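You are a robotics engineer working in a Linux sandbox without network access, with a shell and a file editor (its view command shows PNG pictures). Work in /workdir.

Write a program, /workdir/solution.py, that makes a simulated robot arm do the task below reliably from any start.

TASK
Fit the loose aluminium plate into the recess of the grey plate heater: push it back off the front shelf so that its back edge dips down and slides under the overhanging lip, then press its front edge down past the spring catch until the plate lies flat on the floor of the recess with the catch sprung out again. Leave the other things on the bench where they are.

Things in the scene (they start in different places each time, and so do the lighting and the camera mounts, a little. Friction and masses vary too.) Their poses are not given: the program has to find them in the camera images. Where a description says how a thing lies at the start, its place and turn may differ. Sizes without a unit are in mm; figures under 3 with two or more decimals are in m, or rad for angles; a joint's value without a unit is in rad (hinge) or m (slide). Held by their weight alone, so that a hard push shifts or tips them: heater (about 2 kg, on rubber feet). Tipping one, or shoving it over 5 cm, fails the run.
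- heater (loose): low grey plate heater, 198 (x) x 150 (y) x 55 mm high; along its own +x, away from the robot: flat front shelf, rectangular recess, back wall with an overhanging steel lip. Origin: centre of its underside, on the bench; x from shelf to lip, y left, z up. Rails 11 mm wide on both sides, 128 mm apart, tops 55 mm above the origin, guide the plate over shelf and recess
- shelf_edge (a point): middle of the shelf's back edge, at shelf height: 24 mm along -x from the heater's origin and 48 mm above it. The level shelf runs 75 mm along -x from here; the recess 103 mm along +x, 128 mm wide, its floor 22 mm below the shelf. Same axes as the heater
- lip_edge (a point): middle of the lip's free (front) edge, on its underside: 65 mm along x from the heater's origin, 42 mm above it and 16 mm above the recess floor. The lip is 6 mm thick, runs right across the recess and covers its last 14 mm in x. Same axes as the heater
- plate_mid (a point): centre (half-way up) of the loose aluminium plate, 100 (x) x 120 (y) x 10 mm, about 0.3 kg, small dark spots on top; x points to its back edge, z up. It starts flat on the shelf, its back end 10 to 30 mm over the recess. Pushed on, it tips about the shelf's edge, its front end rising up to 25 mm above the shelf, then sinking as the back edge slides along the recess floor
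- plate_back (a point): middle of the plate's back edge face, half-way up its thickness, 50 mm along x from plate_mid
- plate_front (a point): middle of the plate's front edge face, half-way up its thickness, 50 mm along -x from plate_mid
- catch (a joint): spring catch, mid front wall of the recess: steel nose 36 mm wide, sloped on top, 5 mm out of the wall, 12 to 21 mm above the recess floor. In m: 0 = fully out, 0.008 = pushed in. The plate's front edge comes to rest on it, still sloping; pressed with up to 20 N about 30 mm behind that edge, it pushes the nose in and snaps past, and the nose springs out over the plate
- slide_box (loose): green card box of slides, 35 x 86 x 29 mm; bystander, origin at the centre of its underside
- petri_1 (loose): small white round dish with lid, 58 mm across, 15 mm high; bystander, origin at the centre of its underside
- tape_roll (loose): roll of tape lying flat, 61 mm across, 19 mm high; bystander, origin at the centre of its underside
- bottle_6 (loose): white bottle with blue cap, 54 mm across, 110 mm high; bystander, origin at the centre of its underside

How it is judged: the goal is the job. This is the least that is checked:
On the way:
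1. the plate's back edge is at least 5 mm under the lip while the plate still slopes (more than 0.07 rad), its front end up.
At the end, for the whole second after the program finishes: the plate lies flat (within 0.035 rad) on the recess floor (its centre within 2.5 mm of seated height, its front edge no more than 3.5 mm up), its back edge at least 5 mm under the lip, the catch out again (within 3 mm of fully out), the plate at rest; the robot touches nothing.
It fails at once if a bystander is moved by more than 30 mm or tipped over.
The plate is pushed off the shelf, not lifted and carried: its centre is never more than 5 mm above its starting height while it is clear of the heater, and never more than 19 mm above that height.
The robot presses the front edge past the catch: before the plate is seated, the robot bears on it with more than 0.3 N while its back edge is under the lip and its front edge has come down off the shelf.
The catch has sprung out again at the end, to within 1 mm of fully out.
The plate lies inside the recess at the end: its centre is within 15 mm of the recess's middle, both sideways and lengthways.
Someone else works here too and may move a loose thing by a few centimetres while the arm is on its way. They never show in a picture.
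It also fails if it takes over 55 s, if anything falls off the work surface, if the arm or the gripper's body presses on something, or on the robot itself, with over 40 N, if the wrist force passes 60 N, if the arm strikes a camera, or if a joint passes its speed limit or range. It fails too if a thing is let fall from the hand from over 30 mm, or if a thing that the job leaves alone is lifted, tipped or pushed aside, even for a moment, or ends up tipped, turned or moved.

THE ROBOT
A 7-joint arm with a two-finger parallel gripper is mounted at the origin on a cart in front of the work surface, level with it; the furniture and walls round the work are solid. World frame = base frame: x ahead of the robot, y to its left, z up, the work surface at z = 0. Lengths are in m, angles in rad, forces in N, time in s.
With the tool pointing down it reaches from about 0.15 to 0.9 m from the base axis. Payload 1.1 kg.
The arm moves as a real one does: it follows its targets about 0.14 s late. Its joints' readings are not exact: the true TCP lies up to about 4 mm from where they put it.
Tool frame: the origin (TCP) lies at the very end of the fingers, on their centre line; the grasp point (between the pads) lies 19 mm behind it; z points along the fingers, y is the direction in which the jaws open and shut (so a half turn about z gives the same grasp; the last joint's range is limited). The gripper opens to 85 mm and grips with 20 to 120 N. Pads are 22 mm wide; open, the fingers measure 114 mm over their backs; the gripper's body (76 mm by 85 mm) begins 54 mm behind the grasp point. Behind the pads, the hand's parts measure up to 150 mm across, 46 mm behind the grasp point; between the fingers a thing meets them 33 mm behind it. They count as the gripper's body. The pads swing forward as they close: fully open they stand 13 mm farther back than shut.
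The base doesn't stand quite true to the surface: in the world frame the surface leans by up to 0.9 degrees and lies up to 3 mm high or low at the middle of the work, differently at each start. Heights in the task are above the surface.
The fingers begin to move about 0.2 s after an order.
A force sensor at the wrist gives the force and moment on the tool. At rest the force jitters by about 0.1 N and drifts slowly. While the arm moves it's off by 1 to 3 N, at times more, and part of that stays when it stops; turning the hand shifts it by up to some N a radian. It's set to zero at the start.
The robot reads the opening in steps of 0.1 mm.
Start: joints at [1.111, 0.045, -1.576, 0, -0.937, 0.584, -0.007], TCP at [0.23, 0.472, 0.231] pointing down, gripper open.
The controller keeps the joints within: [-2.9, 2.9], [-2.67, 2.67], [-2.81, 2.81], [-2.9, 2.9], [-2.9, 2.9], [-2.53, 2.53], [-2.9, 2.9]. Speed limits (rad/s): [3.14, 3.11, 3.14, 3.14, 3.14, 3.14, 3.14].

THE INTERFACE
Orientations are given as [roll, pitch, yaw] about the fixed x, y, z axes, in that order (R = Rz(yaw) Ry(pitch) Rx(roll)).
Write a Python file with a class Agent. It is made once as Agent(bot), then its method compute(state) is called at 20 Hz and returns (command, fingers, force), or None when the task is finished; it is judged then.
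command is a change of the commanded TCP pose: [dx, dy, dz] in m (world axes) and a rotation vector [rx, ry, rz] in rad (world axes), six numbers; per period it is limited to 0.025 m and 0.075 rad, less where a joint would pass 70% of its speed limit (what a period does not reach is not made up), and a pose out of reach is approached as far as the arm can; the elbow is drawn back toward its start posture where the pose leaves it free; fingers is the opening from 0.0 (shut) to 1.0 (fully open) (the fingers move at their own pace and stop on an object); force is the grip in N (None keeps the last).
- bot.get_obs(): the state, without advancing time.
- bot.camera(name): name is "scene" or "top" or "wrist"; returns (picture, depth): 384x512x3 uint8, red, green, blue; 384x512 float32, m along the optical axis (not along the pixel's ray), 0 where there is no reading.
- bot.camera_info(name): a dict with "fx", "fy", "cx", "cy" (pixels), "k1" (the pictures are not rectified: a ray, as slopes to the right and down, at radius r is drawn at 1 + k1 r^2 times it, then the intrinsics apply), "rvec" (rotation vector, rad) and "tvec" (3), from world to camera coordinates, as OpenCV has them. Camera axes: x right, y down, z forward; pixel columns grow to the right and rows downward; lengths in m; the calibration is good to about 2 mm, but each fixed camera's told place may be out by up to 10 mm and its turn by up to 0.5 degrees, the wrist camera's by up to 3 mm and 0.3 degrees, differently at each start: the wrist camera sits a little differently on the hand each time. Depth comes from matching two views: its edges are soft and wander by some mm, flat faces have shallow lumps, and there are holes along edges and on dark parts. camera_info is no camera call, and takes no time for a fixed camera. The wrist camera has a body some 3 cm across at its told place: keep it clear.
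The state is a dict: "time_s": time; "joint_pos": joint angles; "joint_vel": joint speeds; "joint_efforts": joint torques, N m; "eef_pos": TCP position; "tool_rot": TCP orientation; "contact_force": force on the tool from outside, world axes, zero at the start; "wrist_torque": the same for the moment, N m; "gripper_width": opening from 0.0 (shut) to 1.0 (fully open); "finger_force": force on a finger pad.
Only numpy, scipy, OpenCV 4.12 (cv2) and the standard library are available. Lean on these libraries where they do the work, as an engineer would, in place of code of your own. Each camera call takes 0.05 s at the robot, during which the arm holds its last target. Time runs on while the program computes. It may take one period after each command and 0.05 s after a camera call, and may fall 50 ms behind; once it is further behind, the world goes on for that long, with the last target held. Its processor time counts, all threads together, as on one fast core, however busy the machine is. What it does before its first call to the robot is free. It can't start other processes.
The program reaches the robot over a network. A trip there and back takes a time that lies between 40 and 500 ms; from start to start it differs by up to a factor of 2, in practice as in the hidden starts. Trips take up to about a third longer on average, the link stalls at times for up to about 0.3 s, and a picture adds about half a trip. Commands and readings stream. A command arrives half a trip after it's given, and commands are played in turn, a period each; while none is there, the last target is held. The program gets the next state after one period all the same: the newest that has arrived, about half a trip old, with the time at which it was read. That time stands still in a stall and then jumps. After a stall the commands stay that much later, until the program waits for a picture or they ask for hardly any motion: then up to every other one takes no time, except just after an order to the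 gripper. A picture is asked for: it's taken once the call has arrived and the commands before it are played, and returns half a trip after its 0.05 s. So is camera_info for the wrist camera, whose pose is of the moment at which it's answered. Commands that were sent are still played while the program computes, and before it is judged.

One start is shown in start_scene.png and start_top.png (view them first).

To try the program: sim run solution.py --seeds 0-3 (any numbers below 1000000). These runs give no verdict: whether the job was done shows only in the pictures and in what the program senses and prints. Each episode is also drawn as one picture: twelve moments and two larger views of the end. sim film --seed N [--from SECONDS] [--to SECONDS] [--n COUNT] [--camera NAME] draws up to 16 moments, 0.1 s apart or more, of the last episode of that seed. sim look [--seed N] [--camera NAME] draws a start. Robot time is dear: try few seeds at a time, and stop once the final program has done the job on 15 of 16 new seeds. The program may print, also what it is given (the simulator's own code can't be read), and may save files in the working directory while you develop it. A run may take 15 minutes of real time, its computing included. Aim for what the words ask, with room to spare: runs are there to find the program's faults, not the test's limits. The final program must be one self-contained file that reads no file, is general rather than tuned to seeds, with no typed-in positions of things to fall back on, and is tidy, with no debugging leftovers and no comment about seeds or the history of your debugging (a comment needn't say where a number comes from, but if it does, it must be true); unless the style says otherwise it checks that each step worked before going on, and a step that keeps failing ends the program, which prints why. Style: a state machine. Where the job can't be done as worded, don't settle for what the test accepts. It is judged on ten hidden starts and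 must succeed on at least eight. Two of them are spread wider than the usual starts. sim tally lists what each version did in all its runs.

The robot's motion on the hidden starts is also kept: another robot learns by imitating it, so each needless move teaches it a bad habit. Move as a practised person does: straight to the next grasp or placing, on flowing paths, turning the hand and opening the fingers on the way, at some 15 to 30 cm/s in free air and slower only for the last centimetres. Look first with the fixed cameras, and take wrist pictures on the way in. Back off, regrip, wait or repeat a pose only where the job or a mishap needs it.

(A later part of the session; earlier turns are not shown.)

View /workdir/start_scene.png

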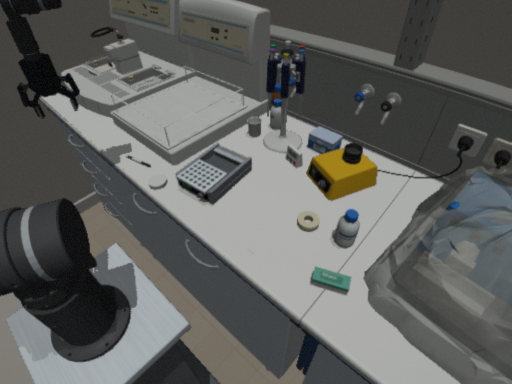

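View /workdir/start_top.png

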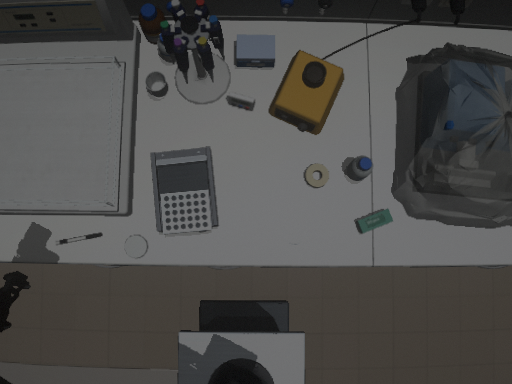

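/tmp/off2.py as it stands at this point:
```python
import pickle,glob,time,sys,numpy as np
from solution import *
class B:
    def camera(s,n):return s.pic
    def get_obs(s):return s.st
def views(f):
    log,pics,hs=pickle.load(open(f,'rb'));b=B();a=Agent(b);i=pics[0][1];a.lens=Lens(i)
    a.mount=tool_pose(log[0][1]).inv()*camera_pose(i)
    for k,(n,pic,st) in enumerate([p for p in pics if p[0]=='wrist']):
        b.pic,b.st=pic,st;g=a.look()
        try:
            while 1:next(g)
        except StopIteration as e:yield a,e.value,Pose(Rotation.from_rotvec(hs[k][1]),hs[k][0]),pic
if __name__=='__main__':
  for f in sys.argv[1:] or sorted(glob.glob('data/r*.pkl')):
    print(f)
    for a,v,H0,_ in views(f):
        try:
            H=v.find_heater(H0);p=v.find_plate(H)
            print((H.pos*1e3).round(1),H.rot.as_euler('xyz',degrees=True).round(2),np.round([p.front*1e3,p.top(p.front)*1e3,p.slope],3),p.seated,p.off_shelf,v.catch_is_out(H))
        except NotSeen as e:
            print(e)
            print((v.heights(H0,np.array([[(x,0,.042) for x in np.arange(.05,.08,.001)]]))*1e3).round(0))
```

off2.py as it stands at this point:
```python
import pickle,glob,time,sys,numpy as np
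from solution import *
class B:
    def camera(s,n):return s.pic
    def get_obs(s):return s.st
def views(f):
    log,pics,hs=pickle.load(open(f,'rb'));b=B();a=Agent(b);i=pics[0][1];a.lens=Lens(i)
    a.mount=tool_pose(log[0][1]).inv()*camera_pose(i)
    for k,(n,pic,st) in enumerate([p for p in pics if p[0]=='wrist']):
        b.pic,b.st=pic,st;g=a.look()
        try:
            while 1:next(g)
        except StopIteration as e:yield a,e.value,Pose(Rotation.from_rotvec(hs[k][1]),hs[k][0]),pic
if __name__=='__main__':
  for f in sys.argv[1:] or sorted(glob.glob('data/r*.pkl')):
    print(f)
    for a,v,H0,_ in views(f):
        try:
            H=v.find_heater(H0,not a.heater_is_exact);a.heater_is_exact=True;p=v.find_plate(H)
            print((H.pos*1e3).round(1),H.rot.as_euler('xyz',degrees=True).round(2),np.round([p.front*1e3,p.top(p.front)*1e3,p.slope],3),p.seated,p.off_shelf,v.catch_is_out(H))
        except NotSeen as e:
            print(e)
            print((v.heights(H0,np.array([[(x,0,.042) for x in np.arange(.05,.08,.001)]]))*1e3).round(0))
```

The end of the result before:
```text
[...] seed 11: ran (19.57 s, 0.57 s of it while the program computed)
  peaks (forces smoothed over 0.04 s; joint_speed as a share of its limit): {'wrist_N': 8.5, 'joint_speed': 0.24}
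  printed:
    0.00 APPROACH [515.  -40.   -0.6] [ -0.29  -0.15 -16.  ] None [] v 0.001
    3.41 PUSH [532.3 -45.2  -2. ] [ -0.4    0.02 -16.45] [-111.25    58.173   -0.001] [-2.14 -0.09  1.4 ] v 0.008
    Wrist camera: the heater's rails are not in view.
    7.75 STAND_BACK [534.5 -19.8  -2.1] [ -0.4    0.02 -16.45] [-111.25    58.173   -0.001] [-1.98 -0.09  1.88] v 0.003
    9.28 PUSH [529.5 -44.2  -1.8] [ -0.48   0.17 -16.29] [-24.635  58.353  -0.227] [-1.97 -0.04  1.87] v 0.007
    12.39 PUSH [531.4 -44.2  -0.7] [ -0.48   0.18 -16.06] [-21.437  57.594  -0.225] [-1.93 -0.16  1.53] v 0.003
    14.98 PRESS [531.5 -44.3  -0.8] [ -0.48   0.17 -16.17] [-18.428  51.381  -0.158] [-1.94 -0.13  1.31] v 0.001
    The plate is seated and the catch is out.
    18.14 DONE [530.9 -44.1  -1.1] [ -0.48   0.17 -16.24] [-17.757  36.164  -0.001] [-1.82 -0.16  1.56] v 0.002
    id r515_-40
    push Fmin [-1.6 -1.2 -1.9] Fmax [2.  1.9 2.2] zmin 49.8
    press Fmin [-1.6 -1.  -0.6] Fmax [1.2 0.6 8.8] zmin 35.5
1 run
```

```bash
cd /workdir; sed -i 's/^PUSH_END = .*/PUSH_END = SHELF_EDGE + 0.0045 - PAD_HALF_WIDTH     # the plate just meets the back wall/; s/^FINAL_VIEW = .*/FINAL_VIEW = (-0.026, 0.0, 0.092)/' solution.py
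cat > off3.py <<'E'
from off2 import *
np.set_printoptions(suppress=True)
for f in sorted(glob.glob('data/r*.pkl')):
    *_,(a,v,H0,pic)=views(f);log,_,hs=pickle.load(open(f,'rb'));H=Pose(Rotation.from_rotvec(hs[-1][1]),hs[-1][0])
    P=H.inv().apply(v.points);o=[]
    for x0 in(-.022,-.021,-.020):
      for y0,y1 in((-.012,.012),(.025,.05)):
        n=in_box(P,[x0,y0,FLOOR],[x0+.002,y1,.053]);o.append((len(n),round(float(np.median(n[:,2]))*1e3,1)) if len(n) else 0)
    L=[l for l in log if l[0]=='press'];F0=L[0][4][2]
    print(f,o,'catchF',round(max(l[4][2]-F0 for l in L[:45] if l[3][2]>.037),1))
E
python3 off3.py
```

```text
data/r515_-40.pkl [(182, 42.0), (62, 33.9), (223, 40.1), (72, 34.7), (212, 37.7), (93, 35.7)] catchF 4.6
data/r515_-90.pkl [(219, 41.2), (63, 33.4), (213, 39.3), (71, 34.9), (164, 37.1), (91, 35.7)] catchF 3.6
data/r520_90.pkl [(195, 40.8), (47, 32.6), (201, 38.9), (57, 34.1), (167, 37.0), (80, 35.2)] catchF 4.0
data/r525_-5.pkl [(194, 41.2), (64, 34.1), (218, 39.3), (77, 35.5), (185, 37.3), (97, 35.9)] catchF 2.6
data/r530_5.pkl [(112, 41.4), (152, 35.4), (114, 39.4), (177, 35.6), (121, 37.4), (177, 36.0)] catchF 3.4
data/r540_-20.pkl [(195, 41.2), (76, 34.7), (209, 39.2), (84, 35.5), (175, 37.2), (91, 35.8)] catchF 4.0
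data/r555_20.pkl [(200, 41.3), (57, 32.6), (216, 39.3), (58, 34.4), (174, 37.2), (79, 35.5)] catchF 3.9
data/r565_115.pkl [(117, 41.6), (160, 35.5), (118, 39.8), (189, 35.8), (127, 38.0), (179, 36.1)] catchF 4.1
data/r570_35.pkl [(198, 42.0), (59, 33.8), (209, 40.1), (68, 35.0), (201, 38.1), (100, 35.8)] catchF 4.9
data/r580_95.pkl [(198, 41.5), (55, 33.6), (223, 39.4), (71, 35.1), (196, 37.3), (105, 35.8)] catchF 3.9
data/r585_100.pkl [(194, 41.8), (51, 33.2), (224, 40.0), (63, 35.0), (200, 37.9), (101, 35.6)] catchF 4.3
data/r600_110.pkl [(213, 41.3), (53, 34.6), (212, 39.4), (85, 35.6), (180, 37.4), (113, 36.0)] catchF 4.5
```

```bash
cd /workdir; cat solution.py devtail.py > dev.py; sim run dev.py --seeds 12-14 | grep -v drawn; sed -n '/^class View/,$p' solution.py
```

```text
seed 12: ran (10.89 s, 0.29 s of it while the program computed)
  peaks (forces smoothed over 0.04 s; joint_speed as a share of its limit): {'wrist_N': 11.34, 'joint_speed': 0.18}
  printed:
    0.00 APPROACH [605. 125.   0.] [  0.02  -0.73 -12.  ] None [] v 0.001
    2.92 PUSH [605.3 118.6   2. ] [ -0.26  -0.2  -10.  ] [-107.173   58.112    0.   ] [ 1.45 -0.86 -0.66] v 0.004
    6.81 PRESS [604.7 118.5   3.1] [ -0.26  -0.2  -10.17] [-19.302  51.662  -0.16 ] [ 1.49 -0.89 -0.35] v 0.003
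    The plate is seated and the catch is out.
    9.47 DONE [604.2 118.3   2.6] [ -0.26  -0.2  -10.29] [-17.794  36.274  -0.002] [ 1.45 -0.84 -0.56] v 0.004
    id r605_125
    push Fmin [-1.6 -1.5 -0.9] Fmax [1.4 0.8 1.5] zmin 51.6
    press Fmin [-1.8 -1.6 -1. ] Fmax [ 1.2  0.9 11.5] zmin 35.0
seed 13: ran (11.12 s, 0.27 s of it while the program computed)
  peaks (forces smoothed over 0.04 s; joint_speed as a share of its limit): {'wrist_N': 11.08, 'joint_speed': 0.18}
  printed:
    0.00 APPROACH [595.  155.   10.5] [ 0.34  0.19 -8.  ] None [] v 0.001
    2.87 PUSH [592.  148.6   1.4] [-0.03  0.74 -6.77] [-112.769   58.166   -0.001] [-0.16  1.1   0.33] v 0.004
    6.98 PRESS [591.8 148.5   1.8] [-0.03  0.74 -6.85] [-19.04   50.45   -0.148] [-0.13  0.95  0.04] v 0.003
    The plate is seated and the catch is out.
    9.68 DONE [591.1 148.3   1.2] [-0.03  0.74 -6.81] [-17.713  36.191  -0.002] [-0.11  1.16 -0.01] v 0.003
    id r595_155
    push Fmin [-1.9 -1.7 -1.9] Fmax [1.4 1.7 1.5] zmin 51.5
    press Fmin [-2.1 -2.2 -1. ] Fmax [ 0.6  0.7 11.3] zmin 35.3
seed 14: ran (11.37 s, 0.33 s of it while the program computed)
  peaks (forces smoothed over 0.04 s; joint_speed as a share of its limit): {'wrist_N': 10.04, 'joint_speed': 0.21}
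  printed:
    0.00 APPROACH [540.   95.    3.5] [-0.45 -0.24 20.  ] None [] v 0.002
    3.19 PUSH [540.5  81.    1. ] [-0.19  0.05 17.01] [-101.724   58.166    0.   ] [-1.09  0.18  0.85] v 0.005
    7.11 PRESS [540.4  80.5   1.5] [-0.19  0.05 17.09] [-19.095  51.509  -0.158] [-1.2   0.03  0.8 ] v 0.002
    The plate is seated and the catch is out.
    9.93 DONE [538.7  80.2   0.9] [-0.19  0.04 16.98] [-17.847  36.284  -0.002] [-1.06  0.08  0.72] v 0.004
    id r540_95
    push Fmin [-1.5 -0.8 -1.2] Fmax [0.9 1.1 1.4] zmin 51.8
    press Fmin [-2.5 -0.2 -0.6] Fmax [ 1.4  0.9 10.9] zmin 35.0
3 run
class View:
    """A depth picture as points in the world."""

    def __init__(self, lens, camera, cloud):
        self.lens, self.camera = lens, camera
        self.cloud = camera.apply(cloud)
        self.points = self.cloud[np.isfinite(cloud[..., 2])]

    def heights(self, frame, probes):
        """Height in `frame` of what the camera sees in the direction of each probe point."""
        pixels = self.lens.pixels((self.camera.inv() * frame).apply(probes))
        seen = cv2.remap(self.cloud, pixels, None, cv2.INTER_NEAREST, borderValue=(np.nan,) * 3)
        return frame.inv().apply(seen)[..., 2]

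    def steps(self, frame, spots, outward, reach, least):
        """How far along `outward` from each spot the surface steps down (NaN: not seen)."""
        offsets = np.linspace(-reach, reach, 41)
        z = self.heights(frame, np.asarray(spots)[:, None] + offsets[:, None] * np.asarray(outward))
        high, low = z[:, :3].mean(axis=1), z[:, -3:].mean(axis=1)
        above = np.where(np.isnan(z), 0.5, z > (high + low)[:, None] / 2)
        good = (high - low > least) & (np.isnan(z).mean(axis=1) < 0.4)
        return np.where(good, (2 * above.mean(axis=1) - 1) * reach, np.nan)

    def find_bench(self):
        """The world frame, tilted and raised so that it lies on the bench."""
        near = in_box(self.points[::7], [0.3, -np.inf, -0.025], [np.inf, np.inf, 0.025])
        if len(near) < 200:
            raise NotSeen("the bench is not in view")
        design = np.c_[near[:, :2], np.ones(len(near))]
        plane = np.array([0.0, 0.0, np.median(near[:, 2])])
        for tolerance in (0.012, 0.007, 0.004, 0.003):
            inliers = np.abs(design @ plane - near[:, 2]) < tolerance
            plane = np.linalg.lstsq(design[inliers], near[inliers, 2], rcond=None)[0]
        return Pose(Rotation.from_rotvec([plane[1], -plane[0], 0.0]), np.array([0.0, 0.0, plane[2]]))

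    def match_heater(self, centre, reach, yaws, cell, whole):
        """Coarse pose of the heater within `reach` of `centre`, by matching its relief.

        With `whole`, most of the heater must be in view, with the plate on its shelf.
        Without, a part will do, and every place where the plate could be is left out.
        """
        def grid(radius):
            return np.mgrid[-radius:radius + 1, -radius:radius + 1] * cell

        def correlate(image, template):
            return cv2.matchTemplate(image.astype(np.float32), template.astype(np.float32), cv2.TM_CCORR)

        bench = self.find_bench()
        half, shifts = int(0.15 / cell), int(reach / cell)
        gx, gy = grid(half + shifts)
        height = self.heights(bench, np.dstack([gx + centre[0], gy + centre[1], np.full_like(gx, RAIL_TOP)]))
        seen = np.isfinite(height)
        height = np.clip(np.nan_to_num(height), 0.0, 0.09)

        gx, gy = grid(half)
        matches = []
        for yaw in yaws:
            x, y = gx * np.cos(yaw) + gy * np.sin(yaw), gy * np.cos(yaw) - gx * np.sin(yaw)
            relief = bare_relief(x, y)
            used = (np.abs(x) < HALF_LENGTH + 0.02) & (np.abs(y) < HALF_WIDTH + 0.015)
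            if whole:
                plate = (np.abs(x - PLATE_START_MID) < PLATE_LENGTH / 2) & (np.abs(y) < PLATE_HALF_WIDTH)
                relief[plate] = SHELF_TOP + PLATE_THICKNESS
            else:
                used &= (np.abs(y) > RAIL_INNER) | (x > LIP_EDGE - 0.01)
            area = correlate(seen, used)
            error = (correlate(height ** 2, used) - 2 * correlate(height, used * relief)
                     + correlate(seen, used * relief ** 2)) / np.maximum(area, 1.0)
            error[area < (0.7 if whole else 0.15) * used.sum()] = np.inf
            best = np.unravel_index(np.argmin(error), error.shape)
            matches.append((error[best], *(centre + (np.array(best) - shifts) * cell), yaw))
        error, x, y, yaw = min(matches)
        if error > 0.018 ** 2:
            raise NotSeen("nothing in view has the heater's shape")
        return bench * planar_pose(x, y, yaw)

    def find_heater(self, expected, search):
        """The heater's exact pose; with `search` it may be centimetres from the `expected` one."""
        heater = expected
        if search:
            yaws = expected.rot.as_euler("xyz")[2] + np.radians(np.arange(-24, 25, 3))
            heater = self.match_heater(expected.pos[:2], 0.07, yaws, 0.003, whole=False)
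        for reach in (0.014, 0.007, 0.006):
            heater = heater * self._edge_correction(heater, reach)
        return heater

    def _edge_correction(self, heater, reach):
        """The shift and turn that put the rails and the lip where they are seen."""
        along = np.linspace(-0.09, 0.09, 60)
        shift = np.concatenate([
            side * self.steps(heater, [(x, side * HALF_WIDTH, RAIL_TOP) for x in along], (0, side, 0), reach, 0.02)
            for side in (1, -1)])
        good = np.isfinite(shift)
        if good.sum() < 15:
            raise NotSeen("the heater's rails are not in view")
        yaw, dy = np.polyfit(np.tile(along, 2)[good], shift[good], 1)

        from_front = heater.inv().apply(self.camera.pos)[0] < LIP_EDGE
        lip_z = LIP_UNDERSIDE if from_front else SHELF_TOP
        across = np.linspace(-0.05, 0.05, 40)
        dx = yaw * across - self.steps(heater, [(LIP_EDGE, y, lip_z) for y in across], (-1, 0, 0), reach, 0.005)
        if np.isfinite(dx).sum() < 15:
            across = np.outer([1, -1], np.linspace(RAIL_INNER + 0.003, HALF_WIDTH - 0.003, 8)).ravel()
            ends = [(-HALF_LENGTH, y, RAIL_TOP) for y in across]
            dx = yaw * across - self.steps(heater, ends, (-1, 0, 0), reach, 0.02)
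        if np.isfinite(dx).sum() < 5:
            raise NotSeen("neither the heater's lip nor its front end is in view")

        points = heater.inv().apply(self.points[::2])
        points[:, 1] = np.abs(points[:, 1])
        rails = in_box(points, [-0.09, RAIL_INNER + 0.003, 0.048], [0.09, HALF_WIDTH - 0.004, 0.062])
        if len(rails) < 30:
            raise NotSeen("the tops of the rails are not in view")
        return planar_pose(np.nanmedian(dx), dy, yaw, np.median(rails[:, 2]) - RAIL_TOP)

    def find_plate(self, heater):
        """The plate: whatever stands above the empty heater between its rails."""
        points = in_box(heater.inv().apply(self.points), [-0.13, -0.045, 0.0], [LIP_EDGE - 0.005, 0.045, 0.095])
        under = np.where(points[:, 0] < SHELF_EDGE + 0.006, SHELF_TOP, FLOOR)
        points = points[points[:, 2] > under + 0.006]
        if len(points) < 1000:
            raise NotSeen("the plate is not on the heater")
        x, z = points[:, 0], points[:, 2]
        low, high = np.percentile(x, [10, 90])
        on_top = (x > low) & (x < high)
        for tolerance in (0.003, 0.0012, 0.0012):
            slope, level = np.polyfit(x[on_top], z[on_top], 1)
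            on_top = np.abs(level + slope * x - z) < tolerance
        plate = Plate(np.percentile(x[on_top], 0.2), level, slope)
        spots = [(plate.front, y, plate.top(plate.front)) for y in np.linspace(-0.02, 0.02, 20)]
        beyond = self.steps(heater, spots, (-1, 0, -slope), 0.004, 0.003)
        if np.isfinite(beyond).sum() > 4:
            plate.front -= np.nanmedian(beyond)
        return plate

    def catch_is_out(self, heater):
        """Whether the catch's nose stands over the seated plate."""
        nose = in_box(heater.inv().apply(self.points),
                      [SHELF_EDGE + 0.002, -0.012, FLOOR], [SHELF_EDGE + 0.004, 0.012, SHELF_TOP + 0.005])
        return len(nose) > 10 and np.median(nose[:, 2]) > SEATED_TOP + 0.003


# ---------------------------------------------------------------- state machine

class Agent:
    """Each state is a generator: it yields one command a period and returns the next state."""

    def __init__(self, bot):
        self.bot = bot
        self.state = None           # newest readings
        self.target = None          # commanded TCP pose
        self.heater = None
        self.heater_is_exact = False
        self.plate = None
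        self.lens = None            # of the wrist camera
        self.mount = None           # its told pose on the hand
        self.pad_offsets = []
        self.commands = self.run()

    def compute(self, state):
        self.state = state
        command = next(self.commands, None)
        return None if command is None else (command, OPENING, GRIP)

    def run(self):
        states = {"SURVEY": self.survey, "APPROACH": self.approach, "INSPECT": self.inspect,
                  "PUSH": self.push, "PRESS": self.press, "STAND_BACK": self.stand_back}
        self.target = tool_pose(self.state)
        info = self.bot.camera_info("wrist")
        self.lens, self.mount = Lens(info), self.target.inv() * camera_pose(info)
        tries = Counter()
        name = "SURVEY"
        while name in states:
            tries[name] += 1
            if tries[name] > TRIES.get(name, np.inf):
                name = self.fail(f"{name} has not worked in {TRIES[name]} tries")
            elif self.state["time_s"] > TIME_LIMIT:
                name = self.fail("out of time")
            else:
                name = yield from states[name]()

    @staticmethod
    def fail(reason):
        print(f"Giving up: {reason}.")
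        return "FAILED"

    # ---- states

    def survey(self):
        """Find the heater roughly with the top camera."""
        info = self.bot.camera_info("top")
        lens = Lens(info)
        view = View(lens, camera_pose(info), lens.cloud(self.bot.camera("top")[1]))
        try:
            self.heater = view.match_heater(WORK_CENTRE, WORK_REACH, np.radians(np.arange(-60, 61, 4)),
                                            0.005, whole=True)
        except NotSeen as reason:
            print(f"Top camera: {reason}.")
            yield from self.hold(4)
            return "SURVEY"
        return "APPROACH"

    def approach(self):
        """Go to just above the place where the push starts."""
        yield from self.move([(FRONT_VIEW, TRAVEL_SPEED)], blend=0.6)
        return "INSPECT"

    def inspect(self):
        """Measure heater and plate, and choose the next step."""
        view = yield from self.look()
        try:
            self.heater = view.find_heater(self.heater, search=not self.heater_is_exact)
            self.plate = view.find_plate(self.heater)
        except NotSeen as reason:
            print(f"Wrist camera: {reason}.")
            return "STAND_BACK"
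        self.heater_is_exact = True
        if not self.plate.seated:
            return "PRESS" if self.plate.off_shelf else "PUSH"
        if not view.catch_is_out(self.heater):
            return "PRESS"
        print("The plate is seated and the catch is out.")
        return "DONE"

    def push(self):
        """Push the plate off the shelf and under the lip, then step over its front edge."""
        x, y, z = self.tip(self.target)
        start = self.plate.front - PAD_HALF_WIDTH - 0.010
        clear = self.plate.top(self.plate.front) + 0.012
        path = [((x, y, max(z, clear)), NEAR_SPEED),
                ((start, 0.0, clear), NEAR_SPEED),
                ((start + 0.003, 0.0, PUSH_ENTRY_HEIGHT), PUSH_SPEED),
                ((PUSH_END - 0.007, 0.0, PUSH_HEIGHT), PUSH_SPEED),
                ((PUSH_END, 0.0, PUSH_HEIGHT), CONTACT_SPEED)]
        step_over = [((PUSH_END - 0.003, 0.0, HOVER_HEIGHT + 0.002), PUSH_SPEED),
                     ((PRESS_X, 0.0, HOVER_HEIGHT), NEAR_SPEED)]
        rest = self.state["contact_force"]
        if not ((yield from self.move(path, guard=rest)) and (yield from self.move(step_over, guard=rest))):
            print("The push met something.")
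            x, y, z = self.tip(tool_pose(self.state))
            yield from self.move([((x - 0.003, y, z + 0.003), NEAR_SPEED)], blend=0.1)
            return "STAND_BACK"
        return "INSPECT"

    def press(self):
        """Press the plate down past the catch, then lift the hand clear.

        Readings arrive too late to stop on a force, so the force is bounded instead by
        never commanding more than PRESS_LEAD below the last height read.
        """
        touch = self.plate.top(PRESS_X - PAD_HALF_WIDTH)
        yield from self.move([((PRESS_X, 0.0, touch + 0.002), PUSH_SPEED)], blend=0.2, flow_on=True)
        z = self.tip(self.target)[2]
        lowest, lowest_at = np.inf, self.state["time_s"]
        while lowest > SEATED_TOP + 0.0007:
            now, reached = self.state["time_s"], self.tip(tool_pose(self.state))[2]
            if reached < lowest - 0.0002:
                lowest, lowest_at = reached, now
            elif now - lowest_at > 1.2:
                print(f"The press stopped {1000 * (reached - SEATED_TOP):.1f} mm short.")
                break
            z = max(z - CONTACT_SPEED * PERIOD, min(lowest, touch) - PRESS_LEAD, SEATED_TOP - PRESS_DEPTH)
            drift = np.interp(z, [SEATED_TOP, SHELF_TOP], [PRESS_DRIFT, 0.0])
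            yield self.step_to(self.hand_at((PRESS_X - drift, 0.0, z)))
        yield from self.move([((PRESS_X - PRESS_DRIFT, 0.0, RAIL_TOP), NEAR_SPEED), (FINAL_VIEW, NEAR_SPEED)])
        return "INSPECT"

    def stand_back(self):
        """Rise to where the wrist camera sees the whole heater, wherever it has gone."""
        x, y, z = self.tip(self.target)
        yield from self.move([((x, y, max(z, FRONT_VIEW[2])), NEAR_SPEED), (WIDE_VIEW, TRAVEL_SPEED)], blend=0.4)
        self.heater_is_exact = False
        return "INSPECT"

    # ---- sensing

    def look(self):
        """Let the arm come to rest and take a wrist picture."""
        yield from self.hold(4)
        cloud = self.lens.cloud(self.bot.camera("wrist")[1])
        self.state = self.bot.get_obs()
        self.target = tool_pose(self.state)

        in_tool = self.mount.apply(cloud)
        offset = pad_offset(in_tool.reshape(-1, 3))
        if offset is not None:
            self.pad_offsets.append(offset)
        offset = np.mean(self.pad_offsets, axis=0) if self.pad_offsets else np.zeros(3)
        hand = (in_tool[..., 2] - offset[2] < PAD_TIP).astype(np.uint8)
        cloud[cv2.dilate(hand, np.ones((9, 9), np.uint8)) > 0] = np.nan
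        return View(self.lens, self.target * Pose(self.mount.rot, self.mount.pos - offset), cloud)

    # ---- motion

    def tip(self, hand):
        """Where the finger tips are, in the heater's frame, with the hand at a pose."""
        return (self.heater.inv() * hand).apply([0.0, 0.0, PAD_TIP])

    def hand_at(self, tip):
        """The TCP pose that puts the finger tips at `tip`, square to the heater."""
        return self.heater * Pose(HAND_DOWN, np.add(tip, [0.0, 0.0, PAD_TIP]))

    def step_to(self, pose):
        command = np.r_[pose.pos - self.target.pos, (pose.rot * self.target.rot.inv()).as_rotvec()]
        self.target = pose
        return command

    def hold(self, periods):
        for _ in range(periods):
            yield np.zeros(6)

    def move(self, path, blend=0.3, guard=None, flow_on=False):
        """Follow (tip, speed) legs, with start, corners and stop blended over `blend` seconds.

        Returns False, stopping early, if the force strays by BUMP_FORCE from `guard`.
        With `flow_on` the hand is still moving when the last leg is handed over.
        """
        origin = self.target.rot
        knots, times = [np.r_[self.target.pos, np.zeros(3)]], [0.0]
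        for tip, speed in path:
            pose = self.hand_at(tip)
            knots.append(np.r_[pose.pos, (pose.rot * origin.inv()).as_rotvec()])
            leg = knots[-1] - knots[-2]
            times.append(times[-1] + max(np.linalg.norm(leg[:3]) / speed, np.linalg.norm(leg[3:]) / TURN_SPEED))
        window = np.hanning(round(blend / PERIOD) + 2)[1:-1]
        clock = np.arange(0.0, times[-1] + PERIOD, PERIOD)
        steps = np.array([np.convolve(np.diff(np.interp(clock, times, axis)), window / window.sum())
                          for axis in np.transpose(knots)]).T
        for point in (knots[0] + np.cumsum(steps, axis=0))[:-1 if flow_on else None]:
            if guard is not None and np.linalg.norm(self.state["contact_force"] - guard) > BUMP_FORCE:
                return False
            yield self.step_to(Pose(Rotation.from_rotvec(point[3:]) * origin, point[:3]))
        return True
```

```bash
cd /workdir; sim run solution.py --seeds 1000-1007 | grep -v drawn; sim run solution.py --seeds 1008-1015 | grep -v drawn; python3 - <<'E'
import cv2,glob,numpy as np
t=[cv2.resize(cv2.imread(glob.glob(f'pics/film_*_{s}.png')[0])[675:,:600],(480,360),interpolation=cv2.INTER_AREA) for s in range(1000,1016)]
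cv2.imwrite('a.png',np.vstack([np.hstack(t[i:i+4]) for i in range(0,16,4)]))
E
```

View /workdir/a.png

```text
seed 1000: ran (10.74 s, 0.28 s of it while the program computed)
  peaks (forces smoothed over 0.04 s; joint_speed as a share of its limit): {'wrist_N': 10.2, 'joint_speed': 0.19}
  printed:
    The plate is seated and the catch is out.
seed 1001: ran (11.77 s, 0.28 s of it while the program computed)
  peaks (forces smoothed over 0.04 s; joint_speed as a share of its limit): {'wrist_N': 10.77, 'joint_speed': 0.22}
  printed:
    The plate is seated and the catch is out.
seed 1002: ran (11.95 s, 0.26 s of it while the program computed)
  peaks (forces smoothed over 0.04 s; joint_speed as a share of its limit): {'wrist_N': 6.57, 'joint_speed': 0.21}
  printed:
    The plate is seated and the catch is out.
seed 1003: ran (11.38 s, 0.23 s of it while the program computed)
  peaks (forces smoothed over 0.04 s; joint_speed as a share of its limit): {'wrist_N': 11.84, 'joint_speed': 0.24}
  printed:
    The plate is seated and the catch is out.
seed 1004: ran (11.22 s, 0.27 s of it while the program computed)
  peaks (forces smoothed over 0.04 s; joint_speed as a share of its limit): {'wrist_N': 13.51, 'joint_speed': 0.22}
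  printed:
    The plate is seated and the catch is out.
seed 1005: ran (10.71 s, 0.3 s of it while the program computed)
  peaks (forces smoothed over 0.04 s; joint_speed as a share of its limit): {'wrist_N': 19.59, 'joint_speed': 0.21}
  printed:
    The plate is seated and the catch is out.
seed 1006: ran (11.6 s, 0.36 s of it while the program computed)
  peaks (forces smoothed over 0.04 s; joint_speed as a share of its limit): {'wrist_N': 11.0, 'joint_speed': 0.24}
  printed:
    The plate is seated and the catch is out.
seed 1007: ran (11.16 s, 0.29 s of it while the program computed)
  peaks (forces smoothed over 0.04 s; joint_speed as a share of its limit): {'wrist_N': 13.85, 'joint_speed': 0.22}
  printed:
    The plate is seated and the catch is out.
8 run
seed 1008: ran (11.3 s, 0.23 s of it while the program computed)
  peaks (forces smoothed over 0.04 s; joint_speed as a share of its limit): {'wrist_N': 12.18, 'joint_speed': 0.21}
  printed:
    The plate is seated and the catch is out.
seed 1009: ran (10.92 s, 0.17 s of it while the program computed)
  peaks (forces smoothed over 0.04 s; joint_speed as a share of its limit): {'wrist_N': 12.58, 'joint_speed': 0.21}
  printed:
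    The plate is seated and the catch is out.
seed 1010: ran (11.5 s, 0.17 s of it while the program computed)
  peaks (forces smoothed over 0.04 s; joint_speed as a share of its limit): {'wrist_N': 9.37, 'joint_speed': 0.22}
  printed:
    The plate is seated and the catch is out.
seed 1011: ran (11.29 s, 0.17 s of it while the program computed)
  peaks (forces smoothed over 0.04 s; joint_speed as a share of its limit): {'wrist_N': 8.17, 'joint_speed': 0.19}
  printed:
    The plate is seated and the catch is out.
seed 1012: ran (11.23 s, 0.29 s of it while the program computed)
  peaks (forces smoothed over 0.04 s; joint_speed as a share of its limit): {'wrist_N': 11.13, 'joint_speed': 0.21}
  printed:
    The plate is seated and the catch is out.
seed 1013: ran (11.77 s, 0.19 s of it while the program computed)
  peaks (forces smoothed over 0.04 s; joint_speed as a share of its limit): {'wrist_N': 14.04, 'joint_speed': 0.22}
  printed:
    The plate is seated and the catch is out.
seed 1014: ran (11.67 s, 0.29 s of it while the program computed)
  peaks (forces smoothed over 0.04 s; joint_speed as a share of its limit): {'wrist_N': 7.51, 'joint_speed': 0.23}
  printed:
    The plate is seated and the catch is out.
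seed 1015: ran (11.52 s, 0.38 s of it while the program computed)
  peaks (forces smoothed over 0.04 s; joint_speed as a share of its limit): {'wrist_N': 12.73, 'joint_speed': 0.18}
  printed:
    The plate is seated and the catch is out.
8 run
```

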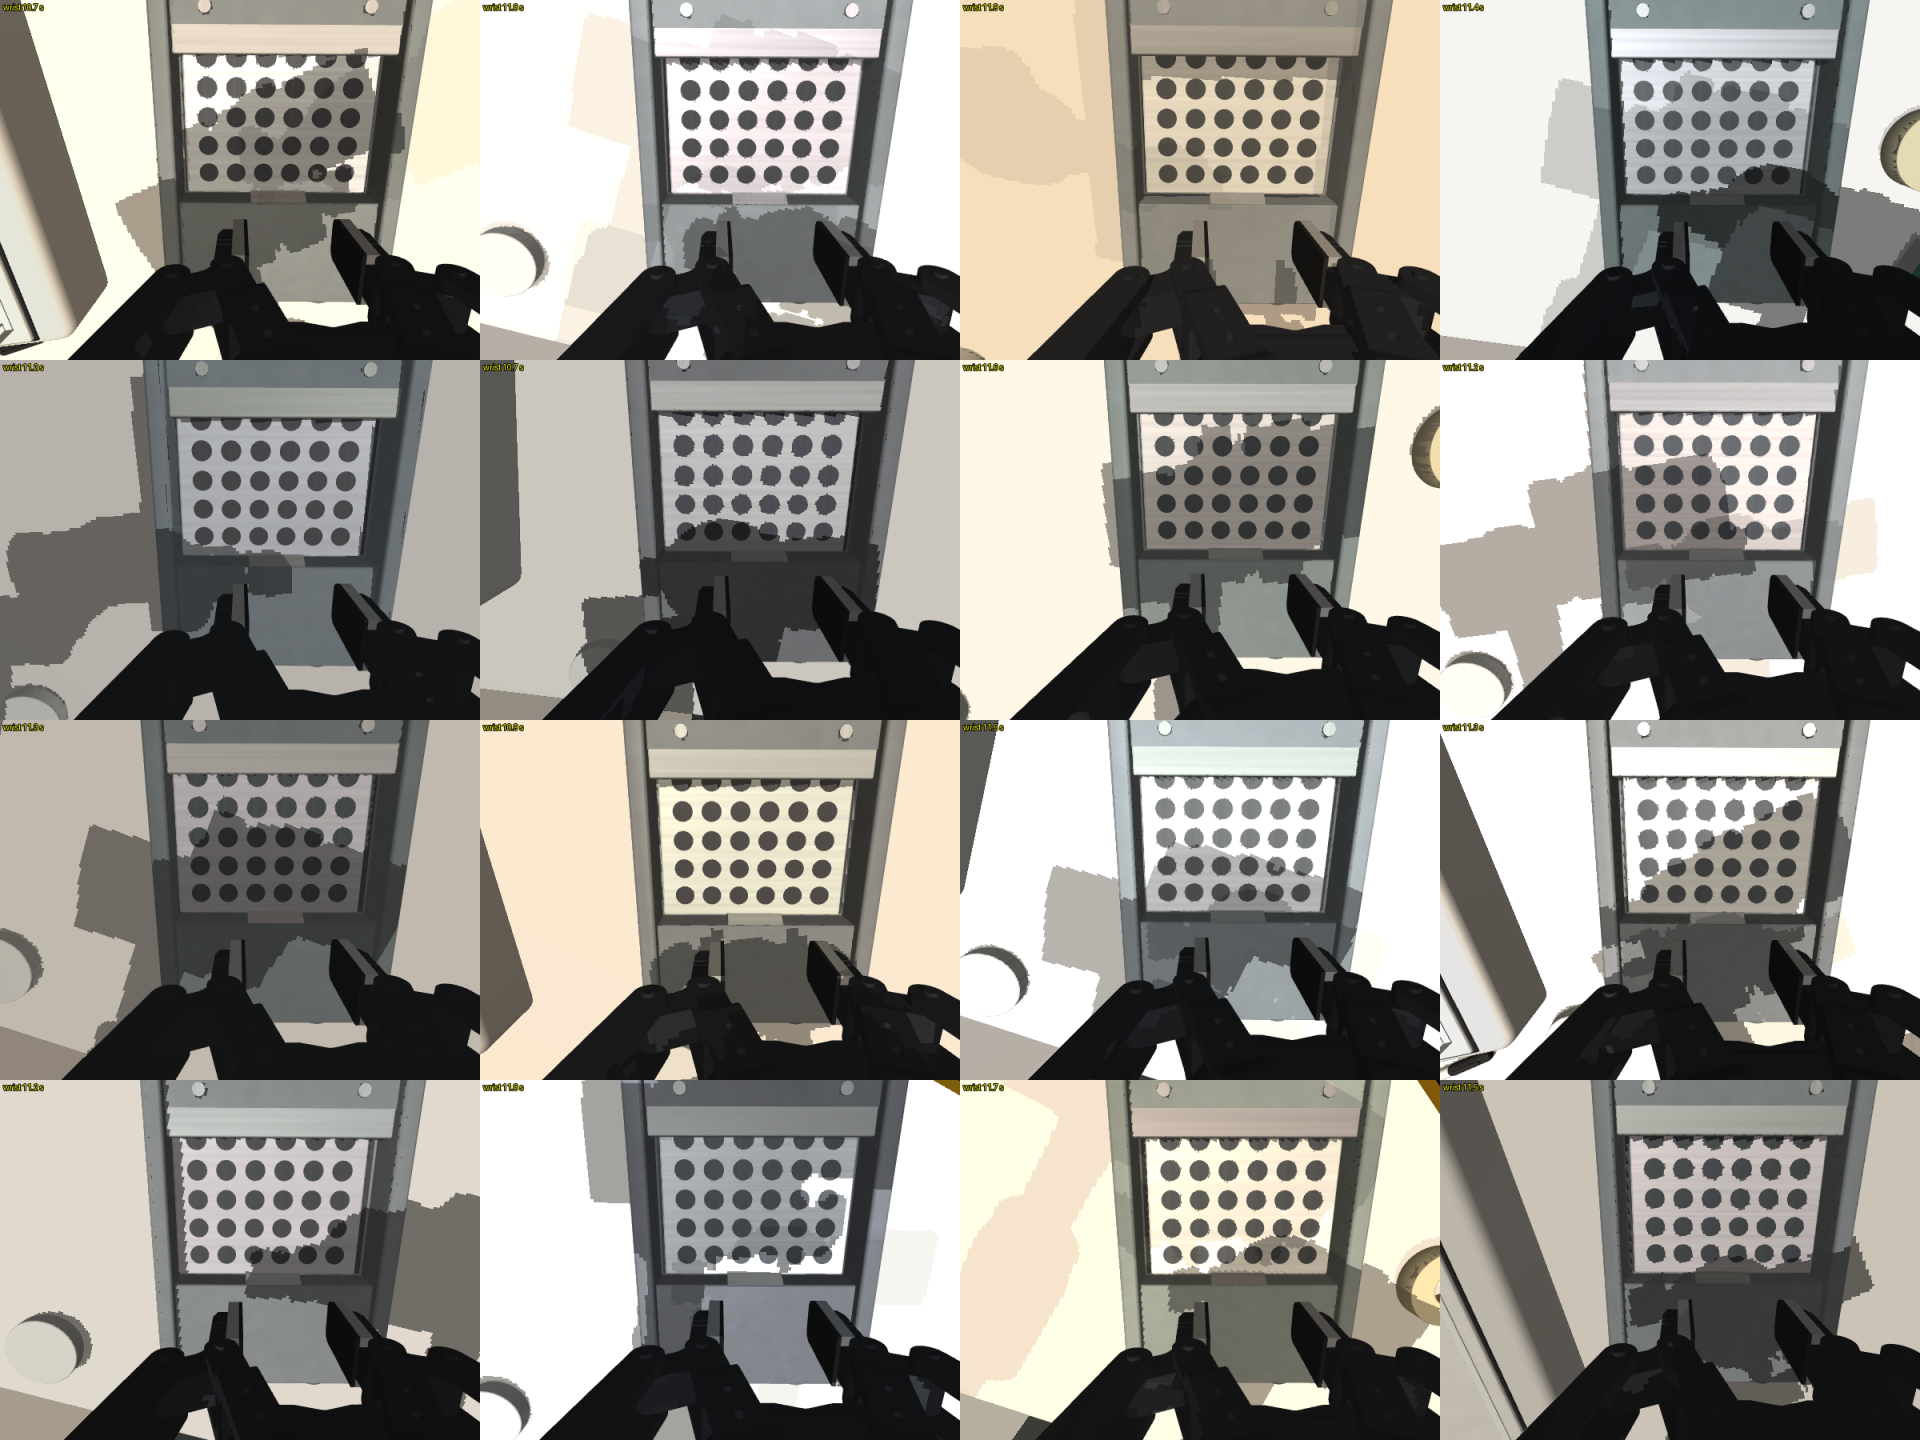

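```bash
cd /workdir; sim film --seed 1005 --from 4.2 --to 9.4 --n 16 --camera wrist; cp $(ls -t pics/part_*1005.png | head -1) b.png; sim tally | tail -30; sed -n 1,55p solution.py
```

View /workdir/b.png

```text
picture: /workdir/pics/part_1_1005.png
version 1, grab.py: 6 runs, on seeds 0-5; peak wrist force 0 N, highest fall 0 mm, largest shift of a thing to be left alone 0 mm
version 2, exp1.py: 2 runs, on seeds 0-1; peak wrist force 18 N, highest fall 0 mm, largest shift of a thing to be left alone 0 mm
version 3, dev.py: 2 runs, on seeds 0-1; peak wrist force 12 N, highest fall 1 mm, largest shift of a thing to be left alone 0 mm
version 4, dev.py: 6 runs, on seeds 2-7; peak wrist force 14 N, highest fall 2 mm, largest shift of a thing to be left alone 0 mm
version 5, fa.py: 1 runs, on seeds 8; peak wrist force 12 N, highest fall 1 mm, largest shift of a thing to be left alone 0 mm
version 6, fb.py: 1 runs, on seeds 9; peak wrist force 7 N, highest fall 1 mm, largest shift of a thing to be left alone 0 mm
version 7, fc.py: 1 runs, on seeds 10; peak wrist force 48 N, highest fall 2 mm, largest shift of a thing to be left alone 0 mm
version 8, fd.py: 1 runs, on seeds 11; peak wrist force 8 N, highest fall 1 mm, largest shift of a thing to be left alone 0 mm
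version 9, dev.py: 3 runs, on seeds 12-14; peak wrist force 11 N, highest fall 2 mm, largest shift of a thing to be left alone 0 mm
version 10, solution.py as it stands: 16 runs, on seeds 1000-1015; peak wrist force 20 N, highest fall 2 mm, largest shift of a thing to be left alone 0 mm
"""Fit the aluminium plate into the recess of the plate heater.

The hand points down with its fingers half open and the wrist camera ahead.  The
sides of the two pads push the plate off the shelf and under the lip, then their
tips press it past the catch.

States:  SURVEY -> APPROACH -> INSPECT -> PUSH -> INSPECT -> PRESS -> INSPECT -> DONE
INSPECT measures heater and plate with the wrist camera and picks the step that the
plate needs next, so it also checks the step before and starts any retry.  If the
heater is not where it was expected, STAND_BACK takes a wider view.

Lengths are in m.  Unless named otherwise, coordinates are in the heater's frame.
"""
from collections import Counter
from dataclasses import dataclass

import cv2
import numpy as np
from scipy.spatial.transform import Rotation

PERIOD = 0.05
WORK_CENTRE, WORK_REACH = (0.55, 0.0), 0.35     # the part of the world that is searched

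# Heater and plate.
HALF_LENGTH, HALF_WIDTH = 0.099, 0.075
RAIL_INNER, RAIL_TOP = 0.064, 0.055
SHELF_EDGE, SHELF_TOP = -0.024, 0.048
LIP_EDGE, LIP_UNDERSIDE = 0.065, 0.042
FLOOR = 0.026
PLATE_LENGTH, PLATE_HALF_WIDTH, PLATE_THICKNESS = 0.100, 0.060, 0.010
PLATE_START_MID = -0.054            # middle of the range in which the plate starts
SEATED_TOP = FLOOR + PLATE_THICKNESS

# Hand, in the tool frame, at the working opening.
OPENING, FULL_OPENING, GRIP = 0.5, 0.085, 60.0
PAD_HALF_WIDTH = 0.011
PAD_TIP = -0.0026                   # z of the pad's end
PAD_HEEL = -0.0412                  # z of the pad's other end, which faces the camera
HAND_DOWN = Rotation.from_euler("x", np.pi)

# Places of the finger tips.
FRONT_VIEW = (-0.128, 0.0, 0.098)
WIDE_VIEW = (-0.080, 0.0, 0.190)
FINAL_VIEW = (-0.026, 0.0, 0.092)
PUSH_HEIGHT = SHELF_TOP + 0.004
PUSH_ENTRY_HEIGHT = PUSH_HEIGHT + 0.002             # the arm dips as it turns into the push
PUSH_END = SHELF_EDGE + 0.0045 - PAD_HALF_WIDTH     # the plate just meets the back wall
PRESS_X = 0.014
HOVER_HEIGHT = 0.065
PRESS_DEPTH = 0.0015                # commanded below the top of the seated plate
PRESS_DRIFT = 0.0015                # the plate needs this much room as it levels out

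# Speeds (m/s) and guards.
TRAVEL_SPEED, NEAR_SPEED, PUSH_SPEED, CONTACT_SPEED = 0.28, 0.15, 0.06, 0.025
TURN_SPEED = 1.0                    # rad/s
```

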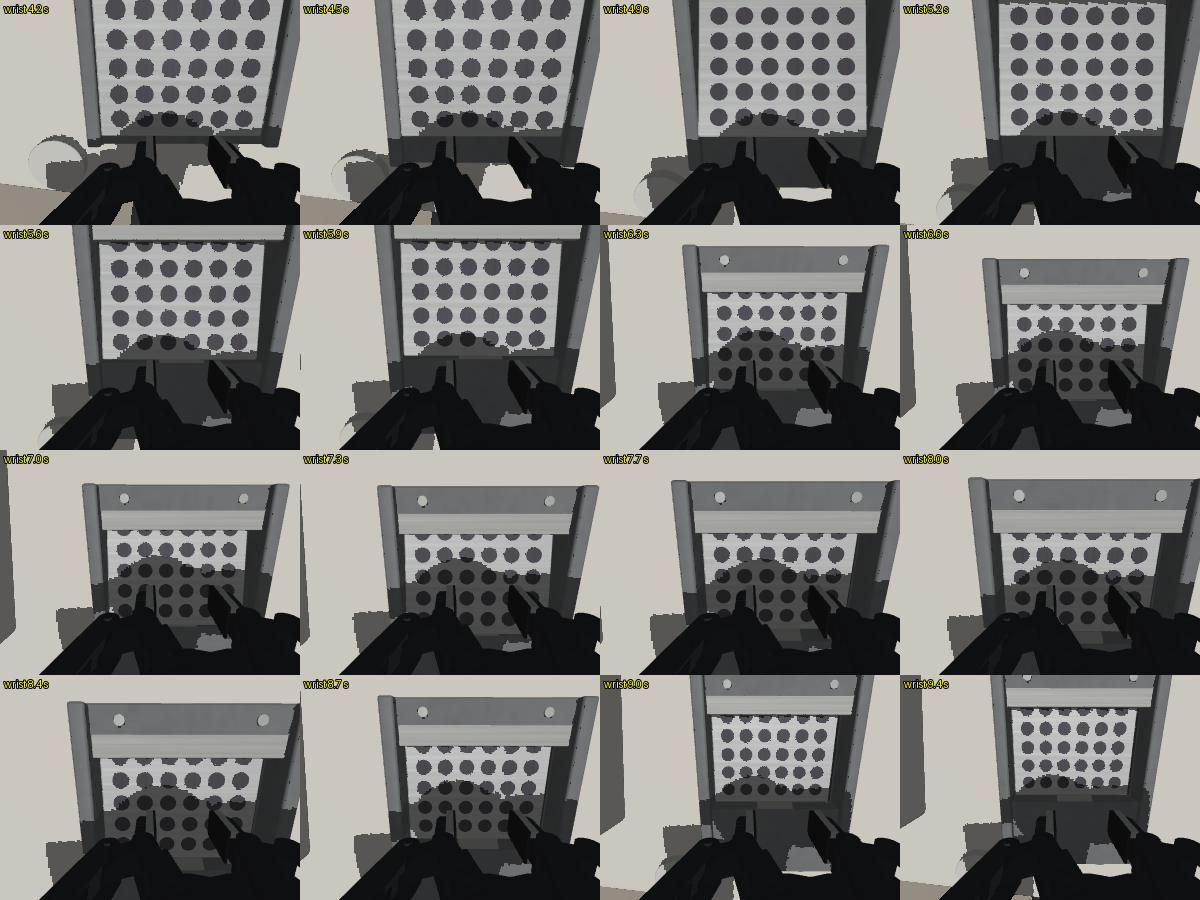

